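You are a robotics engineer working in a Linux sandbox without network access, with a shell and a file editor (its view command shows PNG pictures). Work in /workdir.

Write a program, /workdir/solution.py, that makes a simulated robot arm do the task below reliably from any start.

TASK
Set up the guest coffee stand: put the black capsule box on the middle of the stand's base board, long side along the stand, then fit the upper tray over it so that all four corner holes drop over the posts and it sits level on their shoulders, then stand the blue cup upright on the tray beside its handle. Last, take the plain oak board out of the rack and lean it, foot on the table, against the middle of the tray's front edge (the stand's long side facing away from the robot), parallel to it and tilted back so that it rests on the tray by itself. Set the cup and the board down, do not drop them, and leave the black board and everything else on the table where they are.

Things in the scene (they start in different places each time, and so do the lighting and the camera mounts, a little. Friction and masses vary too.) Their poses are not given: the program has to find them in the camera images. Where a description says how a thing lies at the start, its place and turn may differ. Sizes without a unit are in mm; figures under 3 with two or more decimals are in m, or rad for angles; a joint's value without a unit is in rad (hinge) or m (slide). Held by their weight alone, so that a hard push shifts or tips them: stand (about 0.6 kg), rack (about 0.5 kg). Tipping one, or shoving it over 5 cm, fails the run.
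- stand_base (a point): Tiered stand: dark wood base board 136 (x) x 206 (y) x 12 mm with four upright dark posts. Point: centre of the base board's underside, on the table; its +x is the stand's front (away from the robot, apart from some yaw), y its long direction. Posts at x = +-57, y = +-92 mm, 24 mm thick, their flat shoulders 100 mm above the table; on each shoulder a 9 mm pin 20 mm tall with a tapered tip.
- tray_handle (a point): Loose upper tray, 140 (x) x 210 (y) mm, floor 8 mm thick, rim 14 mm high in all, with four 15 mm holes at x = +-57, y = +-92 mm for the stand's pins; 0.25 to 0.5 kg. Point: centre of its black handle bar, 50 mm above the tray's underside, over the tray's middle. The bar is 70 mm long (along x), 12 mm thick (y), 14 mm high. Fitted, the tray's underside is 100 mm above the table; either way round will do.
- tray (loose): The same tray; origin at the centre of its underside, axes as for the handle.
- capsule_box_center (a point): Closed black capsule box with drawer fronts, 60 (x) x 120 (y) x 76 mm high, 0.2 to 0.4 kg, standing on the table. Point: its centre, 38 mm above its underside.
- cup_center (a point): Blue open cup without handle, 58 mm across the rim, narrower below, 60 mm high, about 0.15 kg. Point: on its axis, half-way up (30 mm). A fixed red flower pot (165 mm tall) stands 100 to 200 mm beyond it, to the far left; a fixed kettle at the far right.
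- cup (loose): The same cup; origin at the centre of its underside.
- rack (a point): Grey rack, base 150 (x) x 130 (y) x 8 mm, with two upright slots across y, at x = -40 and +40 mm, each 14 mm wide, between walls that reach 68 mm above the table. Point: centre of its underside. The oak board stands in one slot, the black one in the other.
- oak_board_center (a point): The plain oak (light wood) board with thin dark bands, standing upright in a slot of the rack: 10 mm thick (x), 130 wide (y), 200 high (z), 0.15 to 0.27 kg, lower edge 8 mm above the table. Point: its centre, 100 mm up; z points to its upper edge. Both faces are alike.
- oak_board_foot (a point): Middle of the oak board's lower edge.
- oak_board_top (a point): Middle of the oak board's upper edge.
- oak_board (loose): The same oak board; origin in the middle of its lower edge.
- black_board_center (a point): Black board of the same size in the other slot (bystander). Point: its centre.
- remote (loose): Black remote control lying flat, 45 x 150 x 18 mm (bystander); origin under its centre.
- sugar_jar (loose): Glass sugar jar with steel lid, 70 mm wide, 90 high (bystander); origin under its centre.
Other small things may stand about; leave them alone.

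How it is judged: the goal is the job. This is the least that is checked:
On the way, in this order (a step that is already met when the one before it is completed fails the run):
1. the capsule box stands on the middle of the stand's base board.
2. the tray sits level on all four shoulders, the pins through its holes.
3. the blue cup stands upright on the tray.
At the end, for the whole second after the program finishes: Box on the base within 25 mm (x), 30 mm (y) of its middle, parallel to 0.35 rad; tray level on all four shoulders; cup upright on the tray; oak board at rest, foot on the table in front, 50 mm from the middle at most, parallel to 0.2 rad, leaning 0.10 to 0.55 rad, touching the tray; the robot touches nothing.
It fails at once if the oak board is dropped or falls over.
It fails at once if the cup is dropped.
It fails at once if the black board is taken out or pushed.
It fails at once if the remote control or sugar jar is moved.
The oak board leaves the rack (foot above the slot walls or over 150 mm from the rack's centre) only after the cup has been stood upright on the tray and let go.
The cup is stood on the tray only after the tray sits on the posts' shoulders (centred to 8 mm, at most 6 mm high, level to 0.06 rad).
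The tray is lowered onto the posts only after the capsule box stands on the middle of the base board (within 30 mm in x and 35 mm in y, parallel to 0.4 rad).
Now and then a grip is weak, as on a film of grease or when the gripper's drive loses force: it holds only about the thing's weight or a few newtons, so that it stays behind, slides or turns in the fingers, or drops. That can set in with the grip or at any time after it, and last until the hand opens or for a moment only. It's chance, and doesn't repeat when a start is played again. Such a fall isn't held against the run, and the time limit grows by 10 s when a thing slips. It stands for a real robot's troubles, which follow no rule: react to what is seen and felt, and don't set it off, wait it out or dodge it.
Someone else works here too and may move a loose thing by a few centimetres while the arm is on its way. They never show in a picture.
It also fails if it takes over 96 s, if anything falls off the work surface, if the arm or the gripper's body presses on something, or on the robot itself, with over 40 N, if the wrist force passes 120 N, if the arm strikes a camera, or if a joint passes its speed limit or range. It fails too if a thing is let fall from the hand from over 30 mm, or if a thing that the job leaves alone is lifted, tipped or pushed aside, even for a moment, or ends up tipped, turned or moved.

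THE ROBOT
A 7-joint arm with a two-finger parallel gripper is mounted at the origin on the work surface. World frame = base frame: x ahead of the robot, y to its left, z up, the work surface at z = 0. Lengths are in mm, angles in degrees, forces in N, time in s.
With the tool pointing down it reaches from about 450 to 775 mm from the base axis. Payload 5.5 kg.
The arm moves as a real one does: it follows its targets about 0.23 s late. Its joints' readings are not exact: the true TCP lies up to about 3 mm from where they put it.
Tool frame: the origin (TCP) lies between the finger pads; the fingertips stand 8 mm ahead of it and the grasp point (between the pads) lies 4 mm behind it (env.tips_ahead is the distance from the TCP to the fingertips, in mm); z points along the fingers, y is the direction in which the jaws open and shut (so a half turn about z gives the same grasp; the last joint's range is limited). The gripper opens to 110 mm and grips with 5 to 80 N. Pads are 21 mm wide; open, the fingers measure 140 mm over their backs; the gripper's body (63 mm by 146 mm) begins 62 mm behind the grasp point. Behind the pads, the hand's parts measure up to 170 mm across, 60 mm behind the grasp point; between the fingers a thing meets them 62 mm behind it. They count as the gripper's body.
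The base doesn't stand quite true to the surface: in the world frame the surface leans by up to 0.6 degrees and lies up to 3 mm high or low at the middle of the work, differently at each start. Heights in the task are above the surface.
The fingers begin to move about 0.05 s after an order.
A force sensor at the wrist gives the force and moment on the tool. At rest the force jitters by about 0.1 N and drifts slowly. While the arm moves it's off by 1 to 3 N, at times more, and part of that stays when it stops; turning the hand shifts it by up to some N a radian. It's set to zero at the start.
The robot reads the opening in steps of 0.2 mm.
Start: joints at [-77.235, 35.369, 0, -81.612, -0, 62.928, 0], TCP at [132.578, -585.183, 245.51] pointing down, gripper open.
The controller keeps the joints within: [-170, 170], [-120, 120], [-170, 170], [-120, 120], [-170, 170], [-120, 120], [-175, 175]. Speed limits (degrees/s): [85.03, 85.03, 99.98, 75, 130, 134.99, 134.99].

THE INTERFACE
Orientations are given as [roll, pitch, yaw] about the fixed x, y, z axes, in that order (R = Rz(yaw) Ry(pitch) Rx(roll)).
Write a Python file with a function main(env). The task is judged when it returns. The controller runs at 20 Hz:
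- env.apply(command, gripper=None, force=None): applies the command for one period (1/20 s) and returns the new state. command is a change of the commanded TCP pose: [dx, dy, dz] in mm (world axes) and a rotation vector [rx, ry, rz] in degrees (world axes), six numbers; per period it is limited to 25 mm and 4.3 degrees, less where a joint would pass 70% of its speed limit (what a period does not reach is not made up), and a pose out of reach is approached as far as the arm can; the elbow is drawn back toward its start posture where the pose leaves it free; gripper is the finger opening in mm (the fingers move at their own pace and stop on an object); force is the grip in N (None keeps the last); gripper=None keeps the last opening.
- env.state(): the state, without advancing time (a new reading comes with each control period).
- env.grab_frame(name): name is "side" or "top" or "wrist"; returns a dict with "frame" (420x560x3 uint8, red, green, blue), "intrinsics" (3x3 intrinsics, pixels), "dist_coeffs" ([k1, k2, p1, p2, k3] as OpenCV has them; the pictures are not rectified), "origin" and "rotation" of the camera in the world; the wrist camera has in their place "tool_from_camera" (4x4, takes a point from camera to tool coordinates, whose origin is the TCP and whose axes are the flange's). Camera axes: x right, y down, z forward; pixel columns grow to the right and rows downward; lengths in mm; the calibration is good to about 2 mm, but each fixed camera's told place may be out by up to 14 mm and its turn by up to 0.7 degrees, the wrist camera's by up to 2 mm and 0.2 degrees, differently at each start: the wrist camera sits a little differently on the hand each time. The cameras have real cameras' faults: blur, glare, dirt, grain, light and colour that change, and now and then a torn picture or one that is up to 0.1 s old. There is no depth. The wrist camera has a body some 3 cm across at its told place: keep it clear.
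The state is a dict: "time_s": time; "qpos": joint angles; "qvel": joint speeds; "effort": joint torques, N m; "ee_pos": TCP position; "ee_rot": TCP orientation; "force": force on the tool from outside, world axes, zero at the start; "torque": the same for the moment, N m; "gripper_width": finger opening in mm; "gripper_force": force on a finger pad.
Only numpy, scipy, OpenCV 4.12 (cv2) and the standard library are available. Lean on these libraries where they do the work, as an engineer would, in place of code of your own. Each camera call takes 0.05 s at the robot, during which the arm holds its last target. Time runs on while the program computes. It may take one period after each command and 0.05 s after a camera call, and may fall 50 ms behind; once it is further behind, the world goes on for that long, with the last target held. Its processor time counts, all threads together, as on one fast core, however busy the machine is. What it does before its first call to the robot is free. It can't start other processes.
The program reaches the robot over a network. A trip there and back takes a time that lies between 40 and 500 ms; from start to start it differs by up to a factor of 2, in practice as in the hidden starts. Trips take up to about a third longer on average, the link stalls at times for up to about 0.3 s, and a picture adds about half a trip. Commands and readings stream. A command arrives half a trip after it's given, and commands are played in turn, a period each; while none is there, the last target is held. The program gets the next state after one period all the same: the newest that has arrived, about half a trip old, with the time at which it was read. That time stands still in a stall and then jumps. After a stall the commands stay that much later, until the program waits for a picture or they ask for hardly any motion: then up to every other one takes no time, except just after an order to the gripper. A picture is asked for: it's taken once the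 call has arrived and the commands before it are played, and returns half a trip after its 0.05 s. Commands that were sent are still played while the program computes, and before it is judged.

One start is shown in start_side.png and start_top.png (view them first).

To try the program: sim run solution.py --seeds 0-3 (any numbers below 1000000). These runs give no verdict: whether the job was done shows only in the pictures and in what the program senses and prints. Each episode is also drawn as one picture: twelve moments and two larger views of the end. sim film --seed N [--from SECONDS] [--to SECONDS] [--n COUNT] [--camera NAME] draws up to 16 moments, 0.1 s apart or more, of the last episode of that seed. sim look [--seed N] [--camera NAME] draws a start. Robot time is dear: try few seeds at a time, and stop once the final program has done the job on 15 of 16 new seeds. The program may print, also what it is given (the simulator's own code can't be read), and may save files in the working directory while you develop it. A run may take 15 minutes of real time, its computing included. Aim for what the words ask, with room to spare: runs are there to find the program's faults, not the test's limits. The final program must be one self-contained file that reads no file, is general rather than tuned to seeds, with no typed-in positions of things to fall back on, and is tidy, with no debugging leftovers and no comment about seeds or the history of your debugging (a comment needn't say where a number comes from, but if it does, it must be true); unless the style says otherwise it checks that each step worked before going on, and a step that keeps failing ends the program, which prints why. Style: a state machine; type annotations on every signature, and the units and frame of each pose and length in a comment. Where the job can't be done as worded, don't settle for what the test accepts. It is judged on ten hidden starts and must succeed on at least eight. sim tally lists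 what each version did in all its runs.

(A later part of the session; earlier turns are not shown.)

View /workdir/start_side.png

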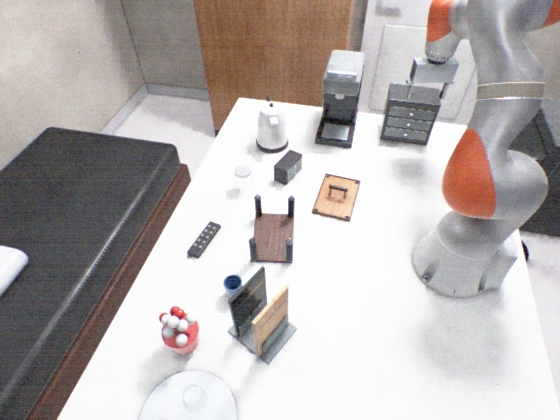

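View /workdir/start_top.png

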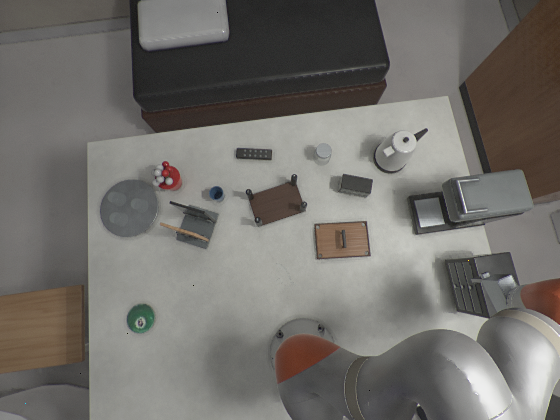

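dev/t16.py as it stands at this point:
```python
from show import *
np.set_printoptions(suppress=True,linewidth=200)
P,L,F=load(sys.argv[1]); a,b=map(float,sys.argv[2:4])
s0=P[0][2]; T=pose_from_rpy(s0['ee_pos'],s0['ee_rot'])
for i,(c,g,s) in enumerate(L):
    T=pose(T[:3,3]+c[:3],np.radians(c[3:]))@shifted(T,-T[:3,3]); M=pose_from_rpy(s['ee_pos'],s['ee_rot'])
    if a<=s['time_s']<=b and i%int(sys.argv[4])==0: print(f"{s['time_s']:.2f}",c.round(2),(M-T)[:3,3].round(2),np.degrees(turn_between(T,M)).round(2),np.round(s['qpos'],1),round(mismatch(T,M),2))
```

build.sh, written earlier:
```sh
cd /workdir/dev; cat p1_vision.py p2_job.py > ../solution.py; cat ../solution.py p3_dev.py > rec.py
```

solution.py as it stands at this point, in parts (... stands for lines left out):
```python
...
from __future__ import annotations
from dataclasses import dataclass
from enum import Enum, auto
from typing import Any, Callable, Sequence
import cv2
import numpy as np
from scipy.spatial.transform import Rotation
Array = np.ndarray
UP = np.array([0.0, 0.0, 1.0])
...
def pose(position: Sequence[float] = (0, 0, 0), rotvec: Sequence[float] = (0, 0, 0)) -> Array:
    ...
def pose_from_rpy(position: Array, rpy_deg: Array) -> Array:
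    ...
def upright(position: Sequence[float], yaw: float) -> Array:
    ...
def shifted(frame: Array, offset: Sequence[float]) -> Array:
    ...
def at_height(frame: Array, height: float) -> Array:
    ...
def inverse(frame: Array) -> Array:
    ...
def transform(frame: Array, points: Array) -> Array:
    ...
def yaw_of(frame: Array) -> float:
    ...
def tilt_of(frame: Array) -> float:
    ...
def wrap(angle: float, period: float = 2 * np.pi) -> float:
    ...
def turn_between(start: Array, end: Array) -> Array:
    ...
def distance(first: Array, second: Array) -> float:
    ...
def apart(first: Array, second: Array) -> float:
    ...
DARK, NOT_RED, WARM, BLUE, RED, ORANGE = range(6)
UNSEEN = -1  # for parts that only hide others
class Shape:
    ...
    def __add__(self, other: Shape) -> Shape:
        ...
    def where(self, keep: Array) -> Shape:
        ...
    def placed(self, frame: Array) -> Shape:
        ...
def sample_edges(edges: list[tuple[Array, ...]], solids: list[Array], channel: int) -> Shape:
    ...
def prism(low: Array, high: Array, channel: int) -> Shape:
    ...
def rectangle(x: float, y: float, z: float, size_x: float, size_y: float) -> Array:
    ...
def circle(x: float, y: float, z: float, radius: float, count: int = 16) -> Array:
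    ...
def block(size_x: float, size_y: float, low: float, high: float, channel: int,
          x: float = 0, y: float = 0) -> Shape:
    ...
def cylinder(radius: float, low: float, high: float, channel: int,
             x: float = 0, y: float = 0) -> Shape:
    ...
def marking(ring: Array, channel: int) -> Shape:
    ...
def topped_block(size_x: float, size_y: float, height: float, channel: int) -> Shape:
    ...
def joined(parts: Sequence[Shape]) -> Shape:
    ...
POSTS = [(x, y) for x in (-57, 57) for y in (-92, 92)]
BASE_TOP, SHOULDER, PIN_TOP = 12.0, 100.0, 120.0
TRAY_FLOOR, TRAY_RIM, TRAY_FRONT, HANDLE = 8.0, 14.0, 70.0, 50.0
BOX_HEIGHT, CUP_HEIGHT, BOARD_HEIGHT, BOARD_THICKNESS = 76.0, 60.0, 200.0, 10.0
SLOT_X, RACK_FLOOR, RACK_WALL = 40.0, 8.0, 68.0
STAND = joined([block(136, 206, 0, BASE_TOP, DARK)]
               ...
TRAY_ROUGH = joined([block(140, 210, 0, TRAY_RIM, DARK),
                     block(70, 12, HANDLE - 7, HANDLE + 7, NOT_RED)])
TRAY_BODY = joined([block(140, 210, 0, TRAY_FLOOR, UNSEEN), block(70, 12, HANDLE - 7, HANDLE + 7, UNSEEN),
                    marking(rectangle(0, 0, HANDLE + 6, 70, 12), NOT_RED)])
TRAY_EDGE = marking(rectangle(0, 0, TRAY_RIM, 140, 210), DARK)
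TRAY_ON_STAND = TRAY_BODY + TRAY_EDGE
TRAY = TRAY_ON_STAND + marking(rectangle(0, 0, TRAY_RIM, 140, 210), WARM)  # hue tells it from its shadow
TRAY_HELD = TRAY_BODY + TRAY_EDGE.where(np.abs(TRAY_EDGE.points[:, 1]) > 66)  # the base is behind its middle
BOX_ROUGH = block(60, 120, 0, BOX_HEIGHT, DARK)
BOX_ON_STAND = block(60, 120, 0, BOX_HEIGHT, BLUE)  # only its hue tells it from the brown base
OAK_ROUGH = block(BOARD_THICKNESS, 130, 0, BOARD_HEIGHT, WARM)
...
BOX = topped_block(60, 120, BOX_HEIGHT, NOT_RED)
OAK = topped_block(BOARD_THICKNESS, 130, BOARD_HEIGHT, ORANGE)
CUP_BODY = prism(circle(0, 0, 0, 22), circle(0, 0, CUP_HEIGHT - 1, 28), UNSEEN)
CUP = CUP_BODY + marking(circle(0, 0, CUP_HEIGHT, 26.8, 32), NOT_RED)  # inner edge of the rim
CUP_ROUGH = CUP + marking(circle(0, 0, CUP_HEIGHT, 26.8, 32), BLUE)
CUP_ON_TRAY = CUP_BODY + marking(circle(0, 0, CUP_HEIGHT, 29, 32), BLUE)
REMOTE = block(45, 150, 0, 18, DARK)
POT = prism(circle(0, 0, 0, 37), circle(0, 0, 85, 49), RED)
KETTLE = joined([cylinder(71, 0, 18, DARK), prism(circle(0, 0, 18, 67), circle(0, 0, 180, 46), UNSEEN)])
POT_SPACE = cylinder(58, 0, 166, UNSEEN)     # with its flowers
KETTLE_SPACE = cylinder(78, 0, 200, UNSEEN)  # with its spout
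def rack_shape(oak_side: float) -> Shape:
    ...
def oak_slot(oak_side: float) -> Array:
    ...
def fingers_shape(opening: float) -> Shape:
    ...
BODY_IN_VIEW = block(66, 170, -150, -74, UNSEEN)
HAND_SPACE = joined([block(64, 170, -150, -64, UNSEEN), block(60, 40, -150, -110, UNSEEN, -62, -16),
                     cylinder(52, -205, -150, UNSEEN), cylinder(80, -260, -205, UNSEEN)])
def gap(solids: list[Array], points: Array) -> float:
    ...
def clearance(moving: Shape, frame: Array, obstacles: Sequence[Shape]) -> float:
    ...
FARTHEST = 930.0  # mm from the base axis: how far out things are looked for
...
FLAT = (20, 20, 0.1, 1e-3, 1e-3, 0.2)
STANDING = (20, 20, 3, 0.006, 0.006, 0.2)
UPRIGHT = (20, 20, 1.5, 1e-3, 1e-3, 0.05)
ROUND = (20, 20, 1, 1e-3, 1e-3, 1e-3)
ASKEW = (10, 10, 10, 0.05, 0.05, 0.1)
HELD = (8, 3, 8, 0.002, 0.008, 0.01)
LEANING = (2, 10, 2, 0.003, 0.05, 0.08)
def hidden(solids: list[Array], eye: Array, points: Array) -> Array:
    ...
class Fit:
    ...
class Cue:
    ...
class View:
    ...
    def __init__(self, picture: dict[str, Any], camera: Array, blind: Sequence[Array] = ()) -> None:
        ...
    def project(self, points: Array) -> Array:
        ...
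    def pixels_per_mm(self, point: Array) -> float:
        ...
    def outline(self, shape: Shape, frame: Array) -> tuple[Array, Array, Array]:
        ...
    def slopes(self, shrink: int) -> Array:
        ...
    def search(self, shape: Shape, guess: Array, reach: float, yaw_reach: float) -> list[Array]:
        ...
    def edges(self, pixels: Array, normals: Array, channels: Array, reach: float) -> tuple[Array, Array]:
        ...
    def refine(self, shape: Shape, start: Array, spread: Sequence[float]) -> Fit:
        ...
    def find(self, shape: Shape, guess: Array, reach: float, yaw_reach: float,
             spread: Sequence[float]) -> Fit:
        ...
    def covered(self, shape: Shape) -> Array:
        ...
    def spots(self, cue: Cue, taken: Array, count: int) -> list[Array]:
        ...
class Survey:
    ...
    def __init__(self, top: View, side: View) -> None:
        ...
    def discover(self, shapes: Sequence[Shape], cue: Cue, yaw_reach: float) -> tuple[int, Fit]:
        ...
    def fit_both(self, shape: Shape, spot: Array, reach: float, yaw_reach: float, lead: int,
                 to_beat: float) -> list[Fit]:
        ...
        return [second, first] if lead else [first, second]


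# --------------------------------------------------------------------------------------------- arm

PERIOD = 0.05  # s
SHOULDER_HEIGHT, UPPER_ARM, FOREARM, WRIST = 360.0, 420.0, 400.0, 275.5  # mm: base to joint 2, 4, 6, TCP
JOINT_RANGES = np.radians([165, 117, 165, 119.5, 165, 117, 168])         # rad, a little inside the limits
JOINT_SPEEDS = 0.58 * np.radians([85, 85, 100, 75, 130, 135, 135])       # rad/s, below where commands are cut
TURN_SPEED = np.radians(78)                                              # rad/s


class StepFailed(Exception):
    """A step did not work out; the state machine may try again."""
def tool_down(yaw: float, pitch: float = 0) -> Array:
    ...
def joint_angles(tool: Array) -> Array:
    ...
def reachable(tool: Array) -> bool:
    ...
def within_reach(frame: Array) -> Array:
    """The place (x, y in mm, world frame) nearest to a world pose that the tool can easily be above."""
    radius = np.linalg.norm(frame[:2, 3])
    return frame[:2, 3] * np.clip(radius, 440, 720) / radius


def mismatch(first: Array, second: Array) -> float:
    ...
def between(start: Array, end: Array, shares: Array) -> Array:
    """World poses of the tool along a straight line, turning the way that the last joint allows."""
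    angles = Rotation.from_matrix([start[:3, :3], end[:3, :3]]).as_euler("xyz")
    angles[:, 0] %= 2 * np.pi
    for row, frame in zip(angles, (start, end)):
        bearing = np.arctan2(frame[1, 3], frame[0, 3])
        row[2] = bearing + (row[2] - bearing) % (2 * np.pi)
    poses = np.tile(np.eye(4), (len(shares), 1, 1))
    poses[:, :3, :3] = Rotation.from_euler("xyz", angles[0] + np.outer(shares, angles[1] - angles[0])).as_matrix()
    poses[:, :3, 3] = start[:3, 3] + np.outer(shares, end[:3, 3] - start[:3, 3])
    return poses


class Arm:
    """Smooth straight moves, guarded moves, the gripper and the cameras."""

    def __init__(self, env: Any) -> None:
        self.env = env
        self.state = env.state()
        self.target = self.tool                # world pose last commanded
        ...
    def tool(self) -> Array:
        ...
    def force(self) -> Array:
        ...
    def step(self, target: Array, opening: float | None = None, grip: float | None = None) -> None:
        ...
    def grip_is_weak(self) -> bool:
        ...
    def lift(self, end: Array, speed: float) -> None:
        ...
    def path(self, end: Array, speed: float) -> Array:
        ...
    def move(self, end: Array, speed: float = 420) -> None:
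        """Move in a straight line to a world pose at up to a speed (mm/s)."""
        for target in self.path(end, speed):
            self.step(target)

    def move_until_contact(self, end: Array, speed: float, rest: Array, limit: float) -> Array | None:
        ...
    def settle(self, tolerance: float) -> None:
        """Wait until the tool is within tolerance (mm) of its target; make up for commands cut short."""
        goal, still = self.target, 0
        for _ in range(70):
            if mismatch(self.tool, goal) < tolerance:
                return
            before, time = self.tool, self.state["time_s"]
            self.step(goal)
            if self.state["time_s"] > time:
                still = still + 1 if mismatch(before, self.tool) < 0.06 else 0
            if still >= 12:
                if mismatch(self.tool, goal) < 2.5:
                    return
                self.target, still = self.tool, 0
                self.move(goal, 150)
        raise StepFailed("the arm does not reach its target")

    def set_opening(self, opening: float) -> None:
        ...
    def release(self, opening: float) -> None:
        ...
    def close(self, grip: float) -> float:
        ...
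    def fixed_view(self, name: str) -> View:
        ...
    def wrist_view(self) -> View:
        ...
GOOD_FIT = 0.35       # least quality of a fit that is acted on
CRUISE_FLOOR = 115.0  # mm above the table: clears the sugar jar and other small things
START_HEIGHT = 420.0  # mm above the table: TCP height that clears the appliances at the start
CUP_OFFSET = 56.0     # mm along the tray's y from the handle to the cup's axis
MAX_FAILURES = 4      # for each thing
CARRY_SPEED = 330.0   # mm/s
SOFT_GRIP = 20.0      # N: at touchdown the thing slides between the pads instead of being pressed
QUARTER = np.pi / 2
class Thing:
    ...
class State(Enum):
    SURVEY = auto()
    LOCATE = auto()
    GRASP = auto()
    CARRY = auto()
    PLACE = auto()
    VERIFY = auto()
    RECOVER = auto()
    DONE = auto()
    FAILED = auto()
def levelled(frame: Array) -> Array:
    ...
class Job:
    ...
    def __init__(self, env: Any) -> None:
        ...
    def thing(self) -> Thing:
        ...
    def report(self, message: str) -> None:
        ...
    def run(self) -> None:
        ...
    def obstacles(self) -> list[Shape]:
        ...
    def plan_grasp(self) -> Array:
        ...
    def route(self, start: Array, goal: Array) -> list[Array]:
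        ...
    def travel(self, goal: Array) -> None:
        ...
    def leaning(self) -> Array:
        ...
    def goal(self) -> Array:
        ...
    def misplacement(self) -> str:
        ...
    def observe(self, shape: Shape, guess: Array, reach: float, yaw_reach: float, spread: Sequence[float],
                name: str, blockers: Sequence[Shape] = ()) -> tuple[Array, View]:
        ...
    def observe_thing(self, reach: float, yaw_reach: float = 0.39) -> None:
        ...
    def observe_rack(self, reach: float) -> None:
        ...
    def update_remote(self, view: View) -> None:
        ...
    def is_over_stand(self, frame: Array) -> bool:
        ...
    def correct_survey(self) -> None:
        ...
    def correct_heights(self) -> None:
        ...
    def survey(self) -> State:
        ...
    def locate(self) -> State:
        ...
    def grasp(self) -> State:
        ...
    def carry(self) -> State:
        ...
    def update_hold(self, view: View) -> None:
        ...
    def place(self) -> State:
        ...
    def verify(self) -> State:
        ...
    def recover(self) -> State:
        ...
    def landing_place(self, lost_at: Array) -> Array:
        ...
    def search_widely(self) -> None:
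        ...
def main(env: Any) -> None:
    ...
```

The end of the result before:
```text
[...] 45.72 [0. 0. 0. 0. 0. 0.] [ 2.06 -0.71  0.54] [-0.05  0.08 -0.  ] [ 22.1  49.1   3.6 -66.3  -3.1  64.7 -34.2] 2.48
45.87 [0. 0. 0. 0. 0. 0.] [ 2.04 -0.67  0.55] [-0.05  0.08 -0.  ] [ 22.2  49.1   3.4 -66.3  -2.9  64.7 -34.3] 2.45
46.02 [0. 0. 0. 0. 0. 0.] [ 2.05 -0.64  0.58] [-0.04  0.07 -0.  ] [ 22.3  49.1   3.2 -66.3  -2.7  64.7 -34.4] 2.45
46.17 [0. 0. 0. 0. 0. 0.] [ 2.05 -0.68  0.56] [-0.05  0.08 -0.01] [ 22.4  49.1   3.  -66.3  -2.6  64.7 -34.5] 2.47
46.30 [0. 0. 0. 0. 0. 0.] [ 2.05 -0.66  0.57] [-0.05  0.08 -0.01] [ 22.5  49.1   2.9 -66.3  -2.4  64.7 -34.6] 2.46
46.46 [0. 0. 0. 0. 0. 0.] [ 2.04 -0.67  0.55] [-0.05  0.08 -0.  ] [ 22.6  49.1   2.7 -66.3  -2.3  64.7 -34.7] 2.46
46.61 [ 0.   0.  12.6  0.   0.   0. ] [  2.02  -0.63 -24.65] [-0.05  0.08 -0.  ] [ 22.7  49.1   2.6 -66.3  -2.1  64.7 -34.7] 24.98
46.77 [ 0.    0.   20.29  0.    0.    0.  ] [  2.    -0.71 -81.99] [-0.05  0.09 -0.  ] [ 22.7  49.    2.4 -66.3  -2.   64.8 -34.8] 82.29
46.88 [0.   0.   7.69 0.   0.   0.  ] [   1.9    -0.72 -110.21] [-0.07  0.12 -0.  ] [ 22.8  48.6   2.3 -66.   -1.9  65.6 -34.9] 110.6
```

```bash
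cd /workdir/dev && python3 t16.py 315987 0 26.2 5 | cut -c1-170
```

```text
1.26 [ 0.   0.   3.5 -0.   0.  -0. ] [-0.01 -0.03 -3.47] [-0.01  0.   -0.01] [-77.2  35.4  -0.  -81.6   0.   62.9   0. ] 3.49
1.51 [ 0.  0. 21.  0.  0.  0.] [  0.     0.1  -66.62] [0.04 0.01 0.  ] [-77.2  35.    0.  -81.2   0.   63.8  -0. ] 66.71
1.77 [ 0.    0.   11.58  0.    0.    0.  ] [  0.27  -1.38 -91.46] [ 0.03  0.01 -0.01] [-77.2  31.9   0.  -76.6   0.   71.4  -0. ] 91.55
2.02 [3.2  4.21 0.   0.   0.   1.3 ] [ -4.48  -7.99 -29.77] [-0.06 -0.01 -1.95] [-77.2  29.3   0.  -69.4  -0.   81.2  -0. ] 36.26
2.27 [ 9.6  12.64  0.    0.    0.    3.9 ] [-36.39 -48.4   -4.24] [ -0.04  -0.02 -14.78] [-76.8  27.6   0.6 -68.2  -0.3  84.   -1.8] 99.39
2.52 [ 9.6  12.64  0.    0.    0.    3.9 ] [-50.45 -68.18  -0.19] [  0.03  -0.08 -20.85] [-74.6  23.    3.8 -74.4  -1.4  82.6  -9.9] 139.4
2.77 [ 9.6  12.64  0.    0.    0.    3.9 ] [-51.92 -71.33   0.44] [  0.05  -0.11 -21.76] [-71.2  17.7   8.1 -81.7  -2.4  80.7 -20.7] 145.19
3.02 [6.09 8.01 0.   0.   0.   2.47] [-47.04 -65.09   0.37] [  0.05  -0.09 -19.85] [-67.   13.6  12.3 -87.1  -2.8  79.5 -31.2] 132.27
3.26 [ 1.62  0.56 -1.44  0.   -0.    0.65] [-18.5  -24.99   1.66] [ 0.03 -0.05 -8.05] [-62.7  11.2  15.5 -90.2  -3.   79.  -39.5] 52.22
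3.52 [ 9.73  3.36 -8.61 -0.   -0.    3.9 ] [-33.03 -14.2   27.37] [ -0.01  -0.02 -13.37] [-59.9  10.7  16.1 -91.2  -3.   78.5 -43.7] 80.19
3.77 [ 9.73  3.36 -8.61  0.    0.    3.9 ] [-52.15 -19.22  46.18] [ -0.04   0.01 -20.96] [-56.9  13.3  17.2 -91.8  -4.1  75.5 -51.3] 127.13
4.02 [ 9.73  3.36 -8.61 -0.    0.    3.9 ] [-55.49 -20.63  49.52] [ -0.05   0.04 -22.32] [-53.1  18.5  19.4 -91.5  -6.5  71.1 -62.9] 135.61
4.27 [ 9.73  3.36 -8.61 -0.    0.    3.9 ] [-55.86 -20.85  50.11] [ -0.06   0.04 -22.48] [-49.1  24.8  21.4 -89.9  -9.6  67.2 -75.4] 136.74
4.52 [ 7.86  2.71 -6.96  0.    0.    3.15] [-53.73 -20.04  48.46] [ -0.05   0.03 -21.64] [-45.1  31.8  23.  -86.7 -13.3  64.3 -88.6] 131.74
4.76 [0. 0. 0. 0. 0. 0.] [-25.19  -9.72  23.15] [  0.     0.01 -10.23] [ -41.4   38.4   23.9  -82.5  -16.5   62.5 -101.1] 62.35
5.02 [0. 0. 0. 0. 0. 0.] [-3.89 -1.53  3.59] [ 0.02  0.   -1.61] [ -38.8   41.6   23.1  -80.1  -17.2   61.8 -108.1] 9.74
5.27 [0. 0. 0. 0. 0. 0.] [-0.53 -0.18  0.41] [ 0.01  0.01 -0.21] [ -37.4   41.8   21.2  -79.7  -15.9   61.4 -110.2] 1.23
5.67 [  2.78  -2.49 -15.3    0.     0.    -0.42] [-5.54  4.9  30.41] [ 0.   -0.    0.83] [ -35.9   41.5   18.8  -79.7  -14.2   61.1 -111.5] 33.48
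5.92 [ 0.02 -0.02 -0.1   0.   -0.   -0.  ] [-9.32  8.5  53.25] [ 0.03 -0.02  1.46] [ -34.8   44.2   16.9  -79.2  -13.7   58.6 -111.3] 58.55
6.17 [0. 0. 0. 0. 0. 0.] [-2.33  2.19 34.55] [ 0.04 -0.01  0.38] [ -33.6   48.1   14.9  -78.2  -13.4   55.4 -110.9] 35.7
6.40 [0. 0. 0. 0. 0. 0.] [-0.38  0.38  7.54] [0.04 0.01 0.05] [ -32.6   50.5   13.2  -78.   -12.7   52.9 -111.1] 7.73
6.66 [0. 0. 0. 0. 0. 0.] [-0.08  0.07  0.9 ] [0.01 0.01 0.01] [ -31.8   51.    11.8  -78.   -11.6   52.2 -111.7] 0.95
7.15 [ 0.    0.   -1.17  0.    0.    0.  ] [-0.29  1.12  2.29] [0.01 0.   0.17] [ -30.8   50.9   10.2  -78.   -10.    52.  -112.8] 3.0
7.40 [ 0.   0.  -3.5  0.   0.   0. ] [-0.01  0.17 13.44] [ 0.   -0.01  0.03] [ -30.3   51.1    9.3  -77.9   -9.2   51.7 -113.2] 13.52
7.65 [ 0.   0.  -3.5  0.   0.   0. ] [ 0.    0.01 18.88] [ 0.01 -0.    0.  ] [ -29.8   52.2    8.4  -77.9   -8.5   50.6 -113.6] 18.91
7.89 [ 0.    0.   -1.92  0.    0.    0.  ] [ 0.05 -0.04 17.63] [ 0.01 -0.   -0.  ] [ -29.2   53.5    7.5  -77.9   -8.    49.1 -114. ] 17.66
8.14 [0. 0. 0. 0. 0. 0.] [-0.   -0.01  5.6 ] [0.01 0.   0.  ] [ -28.8   54.8    6.7  -77.8   -7.4   47.8 -114.4] 5.63
8.40 [0. 0. 0. 0. 0. 0.] [-0.02 -0.    0.78] [ 0.01  0.   -0.  ] [ -28.3   55.2    6.   -77.7   -6.7   47.4 -114.8] 0.8
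8.65 [0. 0. 0. 0. 0. 0.] [-0.03  0.02  0.19] [0.01 0.01 0.  ] [ -28.    55.3    5.5  -77.7   -6.1   47.3 -115.2] 0.22
8.90 [0. 0. 4. 0. 0. 0.] [ -0.17   0.03 -21.43] [ 0.01  0.02 -0.  ] [ -27.7   55.1    5.   -77.8   -5.6   47.4 -115.5] 21.5
9.15 [ 0.  0. 11.  0.  0.  0.] [ -0.01  -0.03 -33.79] [ 0.01  0.01 -0.  ] [ -27.5   53.5    4.6  -77.9   -5.    48.9 -115.9] 33.83
9.39 [ 0.    0.   10.66  0.    0.    0.  ] [  0.02  -0.12 -73.54] [ 0.02  0.05 -0.  ] [ -27.4   50.8    4.4  -77.8   -4.4   51.7 -116.3] 73.68
9.65 [-2.02  3.8   0.1   0.    0.    0.08] [  3.72  -6.14 -28.65] [-0.01 -0.01 -0.13] [ -27.3   45.9    4.3  -76.7   -3.6   57.6 -116.8] 29.88
9.90 [-6.6  12.45  0.32 -0.   -0.    0.26] [ 24.76 -46.4   -5.41] [-0.01 -0.02 -1.  ] [ -26.7   43.2    4.   -77.5   -3.2   59.4 -116.7] 55.49
10.15 [-7.58 14.3   0.36  0.    0.    0.3 ] [ 39.89 -73.25  -2.24] [ 0.01 -0.   -1.58] [ -24.1   38.7    4.1  -84.8   -3.1   56.6 -114.7] 87.56
10.40 [-7.73 14.57  0.37 -0.   -0.    0.31] [ 45.28 -81.27  -1.81] [ 0.02  0.   -1.76] [ -19.7   32.7    4.5  -94.9   -3.1   52.5 -110.8] 97.65
10.64 [-5.14  9.69  0.25  0.    0.    0.21] [ 43.7  -77.35  -1.63] [ 0.03  0.01 -1.69] [ -14.    27.1    5.4 -104.    -3.2   49.  -105.4] 93.29
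10.90 [0. 0. 0. 0. 0. 0.] [ 15.95 -26.41  -0.45] [ 0.03  0.01 -0.58] [  -7.7   22.5    6.6 -111.1   -3.4   46.6  -99. ] 32.37
11.15 [0. 0. 0. 0. 0. 0.] [ 2.39 -3.84 -0.07] [ 0.01  0.01 -0.08] [  -5.1   21.     6.7 -113.3   -3.4   45.9  -96.6] 4.73
11.53 [0. 0. 0. 0. 0. 0.] [ 0.02 -0.19 -0.  ] [ 0.01  0.01 -0.01] [  -4.4   20.8    6.5 -113.7   -3.2   45.7  -96.4] 0.22
11.79 [ 0.    0.   -2.75  0.    0.    0.  ] [-3.36 -2.41  5.44] [0.01 0.01 0.44] [  -4.1   20.9    6.4 -113.5   -3.2   45.8  -96. ] 7.99
12.03 [ 0.   0.  -5.5  0.   0.   0. ] [-0.54 -0.46 24.27] [ 0.01 -0.01  0.08] [  -3.6   21.8    6.1 -113.2   -3.2   45.1  -95.4] 24.48
12.29 [ 0.   0.  -5.5  0.   0.   0. ] [ 0.09 -0.06 29.82] [ 0.01 -0.    0.01] [  -3.    24.3    5.5 -113.9   -3.4   42.   -95.1] 29.85
12.54 [ 0.   0.  -5.5  0.   0.   0. ] [ 0.16 -0.03 31.22] [ 0.01  0.01 -0.01] [  -2.6   27.2    5.  -114.6   -3.7   38.3  -94.9] 31.25
12.79 [ 0.    0.   -5.33  0.    0.    0.  ] [ 0.2  -0.02 31.48] [ 0.01  0.   -0.  ] [  -2.2   30.5    4.5 -115.1   -4.1   34.6  -94.5] 31.5
13.04 [ 0.    0.   -0.75  0.    0.    0.  ] [ 0.12 -0.03 17.89] [ 0.01  0.01 -0.  ] [  -1.8   33.9    4.  -115.3   -4.4   31.   -94.3] 17.93
13.29 [0. 0. 0. 0. 0. 0.] [-0.09 -0.    3.24] [ 0.01  0.02 -0.  ] [  -1.5   35.8    3.6 -115.3   -4.4   29.1  -94.3] 3.3
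13.53 [ 0.    0.   -0.53  0.    0.    0.  ] [-0.08 -0.01  1.74] [ 0.01  0.01 -0.  ] [  -1.4   36.1    3.5 -115.3   -4.3   28.7  -94.3] 1.78
13.79 [ 0.   0.  -0.8  0.   0.   0. ] [-0.05 -0.03  3.91] [ 0.01  0.   -0.  ] [  -1.3   36.4    3.4 -115.3   -4.3   28.5  -94.4] 3.93
14.04 [ 0.   0.  -0.8  0.   0.   0. ] [-0.05 -0.02  4.52] [0. 0. 0.] [  -1.2   36.8    3.3 -115.3   -4.2   28.1  -94.4] 4.54
14.29 [0. 0. 0. 0. 0. 0.] [ 0.09 -0.06 -0.36] [ 0.  0. -0.] [  -1.1   37.3    3.2 -115.2   -4.2   27.7  -94.4] 0.39
14.54 [0. 0. 5. 0. 0. 0.] [ 0.03  0.   -7.77] [ 0.01 -0.01  0.  ] [  -1.    37.2    3.1 -115.2   -4.1   27.7  -94.5] 7.8
14.79 [0.   0.   3.75 0.   0.   0.  ] [ -0.03  -0.08 -34.24] [ 0.    0.02 -0.01] [  -1.1   35.9    3.2 -115.3   -3.9   28.9  -94.7] 34.31
15.03 [ 0.    0.   16.68  0.    0.    0.  ] [  0.23  -0.04 -65.41] [ 0. -0. -0.] [  -1.3   32.4    3.4 -115.2   -3.4   32.5  -95.1] 65.42
15.29 [-0.35 -0.06  0.82  0.   -0.   -1.3 ] [  1.59  -0.06 -28.08] [-0.01 -0.02  1.93] [  -1.6   26.2    3.7 -114.3   -2.6   39.6  -95.8] 33.17
15.54 [-1.06 -0.18  2.46 -0.   -0.   -3.9 ] [  4.36   0.55 -13.3 ] [-0.01 -0.01 14.98] [  -1.1   23.3    3.2 -113.8   -1.9   43.   -93.9] 53.23
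15.79 [-1.06 -0.18  2.46 -0.   -0.   -3.9 ] [  5.83   0.82 -13.95] [-0.02  0.02 21.35] [   1.2   21.6    0.3 -114.    -0.2   44.4  -82.2] 71.04
16.03 [-1.06 -0.18  2.46 -0.   -0.   -3.9 ] [  6.21   0.89 -14.57] [-0.03  0.03 23.  ] [   4.2   19.9   -3.3 -114.3    1.5   45.9  -66. ] 76.07
16.29 [-1.06 -0.18  2.46 -0.   -0.   -3.9 ] [  6.09   0.88 -14.18] [-0.03  0.02 22.48] [   7.3   18.1   -7.1 -114.6    2.9   47.5  -47.4] 74.31
16.54 [-0.37 -0.06  0.85 -0.   -0.   -1.35] [  4.45   0.59 -10.27] [-0.03  0.01 16.35] [  10.4   16.4  -10.6 -114.8    3.9   49.2  -29.1] 54.01
16.79 [0. 0. 0. 0. 0. 0.] [ 1.08  0.12 -2.32] [-0.01 -0.01  3.82] [  12.2   15.2  -12.7 -114.9    4.3   50.3  -16.3] 12.57
17.04 [0. 0. 0. 0. 0. 0.] [ 0.12  0.01 -0.28] [-0.   -0.01  0.52] [  12.6   15.   -13.2 -114.9    4.4   50.6  -13.1] 1.67
17.58 [-0.71 -2.92 -0.37  0.   -0.    0.02] [0.69 2.88 0.39] [-0.   -0.   -0.02] [  12.6   14.9  -13.2 -114.9    4.4   50.6  -12.6] 3.04
17.83 [ -4.18 -17.13  -2.19   0.    -0.     0.12] [13.22 53.8   6.9 ] [ 0.   -0.01 -0.35] [  11.9   14.8  -13.4 -115.2    4.4   50.4  -13.6] 56.74
18.08 [ -4.15 -17.01  -2.17   0.    -0.     0.12] [22.91 87.9  11.29] [ 0.01 -0.01 -0.58] [   6.    14.6  -14.9 -116.8    4.9   49.1  -21.6] 93.06
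18.32 [ -4.53 -18.57  -2.37   0.    -0.     0.13] [ 27.7  103.35  13.25] [ 0.02  0.   -0.73] [  -2.9   15.7  -16.9 -117.4    6.1   47.7  -33.9] 109.72
18.57 [ -3.21 -13.15  -1.68   0.    -0.     0.09] [ 30.54 114.87  14.86] [ 0.03 -0.01 -0.8 ] [ -12.4   18.3  -18.8 -115.9    8.    47.   -46.8] 121.88
18.83 [0. 0. 0. 0. 0. 0.] [14.21 47.2   6.43] [-0.   -0.   -0.39] [ -23.4   23.1  -19.6 -111.3   10.3   47.3  -60.2] 50.73
19.08 [0. 0. 0. 0. 0. 0.] [2.42 7.48 1.09] [-0.01  0.01 -0.1 ] [ -28.9   25.5  -19.  -108.6   10.9   47.6  -65.5] 8.2
19.33 [0. 0. 0. 0. 0. 0.] [0.29 0.91 0.18] [-0.   -0.   -0.02] [ -30.5   25.8  -18.  -108.1   10.5   47.7  -65.9] 1.03
19.76 [ -0.3   -0.27 -16.79  -0.     0.    -0.12] [ 0.75  0.63 41.23] [-0.01 -0.01  0.3 ] [ -31.6   25.8  -16.8 -108.1    9.8   47.5  -65.5] 42.03
20.02 [-0.09 -0.08 -5.17 -0.    0.   -0.04] [ 2.16  0.36 67.78] [-0.04 -0.04  0.54] [ -33.4   30.   -14.8 -109.2   10.9   42.1  -66.2] 69.24
20.27 [0. 0. 0. 0. 0. 0.] [ 0.66 -0.11 14.71] [0.02 0.03 0.14] [ -35.6   36.   -12.3 -110.    12.4   35.3  -67.1] 15.09
20.52 [0. 0. 0. 0. 0. 0.] [ 0.03 -0.05  1.95] [0.   0.01 0.02] [ -36.6   37.4  -11.1 -110.2   12.2   33.6  -66.9] 2.0
20.93 [-0.28  0.1  -0.03 -0.    0.   -0.01] [ 0.52 -0.23  0.15] [ 0.   -0.    0.02] [ -37.4   37.5  -10.1 -110.2   11.2   33.3  -66. ] 0.65
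21.18 [ 0.    0.   -2.92 -0.    0.    0.  ] [ 0.19 -0.12  8.33] [-0.   -0.01  0.01] [ -37.8   37.5   -9.7 -110.2   10.8   33.1  -65.7] 8.35
21.43 [ 0.   0.  -3.5 -0.   0.   0. ] [ 0.06 -0.13 17.78] [-0.01 -0.01  0.  ] [ -38.4   38.4   -8.9 -110.2   10.4   32.1  -65.4] 17.82
21.68 [ 0.    0.   -2.08 -0.    0.    0.  ] [ 0.   -0.11 17.41] [-0.01  0.    0.  ] [ -39.1   40.3   -8.  -110.1   10.3   30.2  -65.3] 17.42
21.93 [0. 0. 0. 0. 0. 0.] [-0.03 -0.05  5.85] [ 0.    0.   -0.01] [ -39.7   42.1   -7.3 -110.    10.3   28.6  -65.3] 5.87
22.18 [0. 0. 0. 0. 0. 0.] [-0.05 -0.04  0.87] [ 0.    0.   -0.01] [ -40.    42.7   -6.8 -109.9    9.9   28.   -65. ] 0.89
22.43 [0. 0. 0. 0. 0. 0.] [ 0.02 -0.08  0.2 ] [-0.01 -0.01 -0.  ] [ -40.3   42.7   -6.5 -109.9    9.5   27.9  -64.6] 0.24
22.68 [0.   0.   6.17 0.   0.   0.  ] [ -0.06   0.01 -18.6 ] [ 0.01 -0.   -0.01] [ -40.6   42.7   -6.2 -109.9    9.    27.9  -64.2] 18.62
22.93 [ 0.    0.    8.25 -0.    0.    0.  ] [  0.06  -0.02 -26.28] [ 0.01 -0.    0.  ] [ -40.6   40.8   -6.2 -110.1    8.2   29.5  -63.6] 26.31
23.18 [ 0.    0.   13.48 -0.    0.    0.  ] [  0.11  -0.01 -71.08] [0.04 0.02 0.  ] [ -40.3   37.6   -6.5 -110.2    7.4   32.7  -62.8] 71.19
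23.43 [ 0.62  2.68  0.07  0.   -0.   -0.01] [  0.29  -3.35 -39.03] [ 0.01 -0.03  0.03] [ -39.7   30.8   -7.3 -109.6    5.8   40.   -61.6] 39.28
23.68 [ 3.71 16.07  0.41 -0.    0.   -0.07] [-11.42 -51.16  -7.74] [-0.01 -0.02  0.21] [ -38.9   26.9   -7.5 -109.3    4.9   44.   -60.2] 53.54
23.93 [ 3.71 16.07  0.41 -0.    0.   -0.07] [-18.65 -85.91  -2.92] [ 0.   -0.01  0.34] [ -34.1   23.9   -6.8 -112.8    4.    43.5  -54.1] 88.85
24.18 [ 3.71 16.07  0.41 -0.    0.   -0.07] [-18.95 -91.74  -2.36] [ 0.02 -0.    0.39] [ -25.7   20.7   -5.3 -117.2    2.8   42.2  -43.3] 94.72
24.43 [ 3.71 16.07  0.41 -0.    0.   -0.07] [-18.55 -95.78  -2.17] [0.04 0.05 0.41] [ -16.4   18.9   -3.4 -119.4    1.7   41.8  -31.1] 98.67
24.68 [ 0.67  2.89  0.07 -0.    0.   -0.01] [ -8.77 -56.83  -0.97] [0.03 0.09 0.26] [  -6.7   18.6   -1.1 -119.3    0.5   42.2  -17.9] 58.24
24.93 [0. 0. 0. 0. 0. 0.] [  0.29 -11.37   0.23] [0.03 0.09 0.09] [  -1.2   19.1    0.2 -118.4   -0.1   42.7  -10.7] 11.72
25.18 [0. 0. 0. 0. 0. 0.] [ 1.77 -2.04  0.48] [0.03 0.09 0.01] [  -0.1   19.2    0.4 -118.1   -0.2   42.8   -9.2] 3.0
25.43 [0. 0. 0. 0. 0. 0.] [ 1.96 -0.84  0.52] [ 0.03  0.09 -0.  ] [   0.1   19.2    0.5 -118.1   -0.2   42.8   -9. ] 2.45
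25.68 [0. 0. 0. 0. 0. 0.] [ 1.98 -0.69  0.5 ] [ 0.03  0.1  -0.  ] [   0.1   19.2    0.5 -118.1   -0.2   42.8   -9. ] 2.41
25.93 [0. 0. 0. 0. 0. 0.] [ 1.98 -0.65  0.51] [ 0.03  0.09 -0.  ] [   0.1   19.2    0.5 -118.1   -0.2   42.8   -9. ] 2.4
26.18 [0. 0. 0. 0. 0. 0.] [ 1.98 -0.65  0.52] [0.03 0.1  0.  ] [   0.1   19.2    0.5 -118.1   -0.2   42.8   -9. ] 2.4
```

```bash
cd /workdir/dev && export OMP_NUM_THREADS=1 OPENBLAS_NUM_THREADS=1; python3 - <<'E'
s=open('p1_vision.py').read(); t=open('p2_job.py').read()
def rep(a,b):
    global s,t
    assert s.count(a)+t.count(a)==1,a
    s=s.replace(a,b); t=t.replace(a,b)
rep('''    """World poses of the tool along a straight line, turning the way that the last joint allows."""
''','''    """World poses of the tool along a line, turning the way that the last joint allows.

    The line is straight, except that it bows out where it would pass too near the base axis.
    """
''')
rep('''    poses[:, :3, 3] = start[:3, 3] + np.outer(shares, end[:3, 3] - start[:3, 3])
''','''    poses[:, :3, 3] = start[:3, 3] + np.outer(shares, end[:3, 3] - start[:3, 3])
    nearest = min(INNER_REACH, np.linalg.norm(start[:2, 3]), np.linalg.norm(end[:2, 3]))  # mm
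    poses[:, :2, 3] *= np.maximum(1, nearest / np.linalg.norm(poses[:, :2, 3], axis=1, keepdims=True))
''')
rep('''np.clip(radius, 440, 720)''','''np.clip(radius, INNER_REACH, OUTER_REACH)''')
rep('''JOINT_RANGES = np''','''INNER_REACH, OUTER_REACH = 440.0, 720.0                                  # mm from the base axis, with ease
JOINT_RANGES = np''')
rep('''        goal, still = self.target, 0
        for _ in range(70):
            if mismatch(self.tool, goal) < tolerance:
                return
            before, time = self.tool, self.state["time_s"]
            self.step(goal)
            if self.state["time_s"] > time:
                still = still + 1 if mismatch(before, self.tool) < 0.06 else 0
            if still >= 12:
                if mismatch(self.tool, goal) < 2.5:
                    return
                self.target, still = self.tool, 0
                self.move(goal, 150)
''','''        goal, resting_at, still, corrected = self.target, self.tool, 0, False
        for _ in range(90):
            if mismatch(self.tool, goal) < tolerance:
                return
            time = self.state["time_s"]
            self.step(goal)
            if mismatch(resting_at, self.tool) > 0.4:  # mm
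                resting_at, still = self.tool, 0
            elif self.state["time_s"] > time:
                still += 1
            if still >= 12:
                if corrected and mismatch(self.tool, goal) < 4:  # mm: it is at a limit or rests on something
                    return
                self.target, still, corrected = self.tool, 0, True
                self.move(goal, 150)
''')
rep('"""Smooth straight moves, guarded moves','"""Smooth moves, guarded moves')
rep('"""Move in a straight line to a world pose at up to a speed (mm/s)."""','"""Move along a line to a world pose at up to a speed (mm/s)."""')
open('p1_vision.py','w').write(s); open('p2_job.py','w').write(t)
E
sh build.sh; awk 'length>120' ../solution.py; python3 t7.py | grep -c NOROOM; cd ..; sim run dev/rec.py --seeds 401 2>&1 | tail -30
```

```text
0
seed 401: ran (57.33 s, 1.19 s of it while the program computed)
  peaks (forces smoothed over 0.04 s; joint_speed as a share of its limit): {'wrist_N': 33.6, 'joint_speed': 0.58}; upsets: ['capsule_box was moved 19 mm at 5.3 s']
  printed:
     14.4 s  box: touched down +1.9 mm from the expected height
       at box [ 0.1  1.1 12.5] -0.005 0.0
     17.7 s  box: in place
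     28.5 s  tray: touched down +3.0 mm from the expected height
       at tray [  0.    1.2 104.8] 0.003 0.013
     30.2 s  tray: in place
     40.1 s  cup: touched down -0.4 mm from the expected height
       at cup [ 2.1 55.8  8.2] 0.524 0.0
     42.0 s  cup: in place
     53.2 s  oak board: touched down -2.3 mm from the expected height
       at oak board [ 52.1   4.8 195.1] 0.026 0.247
     56.0 s  oak board: in place
     56.0 s  the stand is set up
    cpu 4.0 BOX:0.90 BOX:0.94 STAND:0.58 STAND:0.79 BOX_ON_STAND:0.74 TRAY:0.76 TRAY:0.86 TRAY_HELD:0.89 TRAY_HELD:0.88 TRAY_HELD:0.79 TRAY_HELD:0.89 STAND:0.83 TRAY_ON_STAND:0.95 CUP:0.58 CUP:0.60 TRAY_ON_STAND:0.87 REMOTE:0.00 CUP_ON_TRAY:0.87 RACK:0.79 OAK:0.83 RACK:0.78 OAK:0.79 TRAY_ON_STAND:0.79 REMOTE:0.51 OAK:0.70
    /workdir/data/run_315987.pkl
seed 401 drawn, picture: /workdir/pics/film_97_401.png
1 run
```

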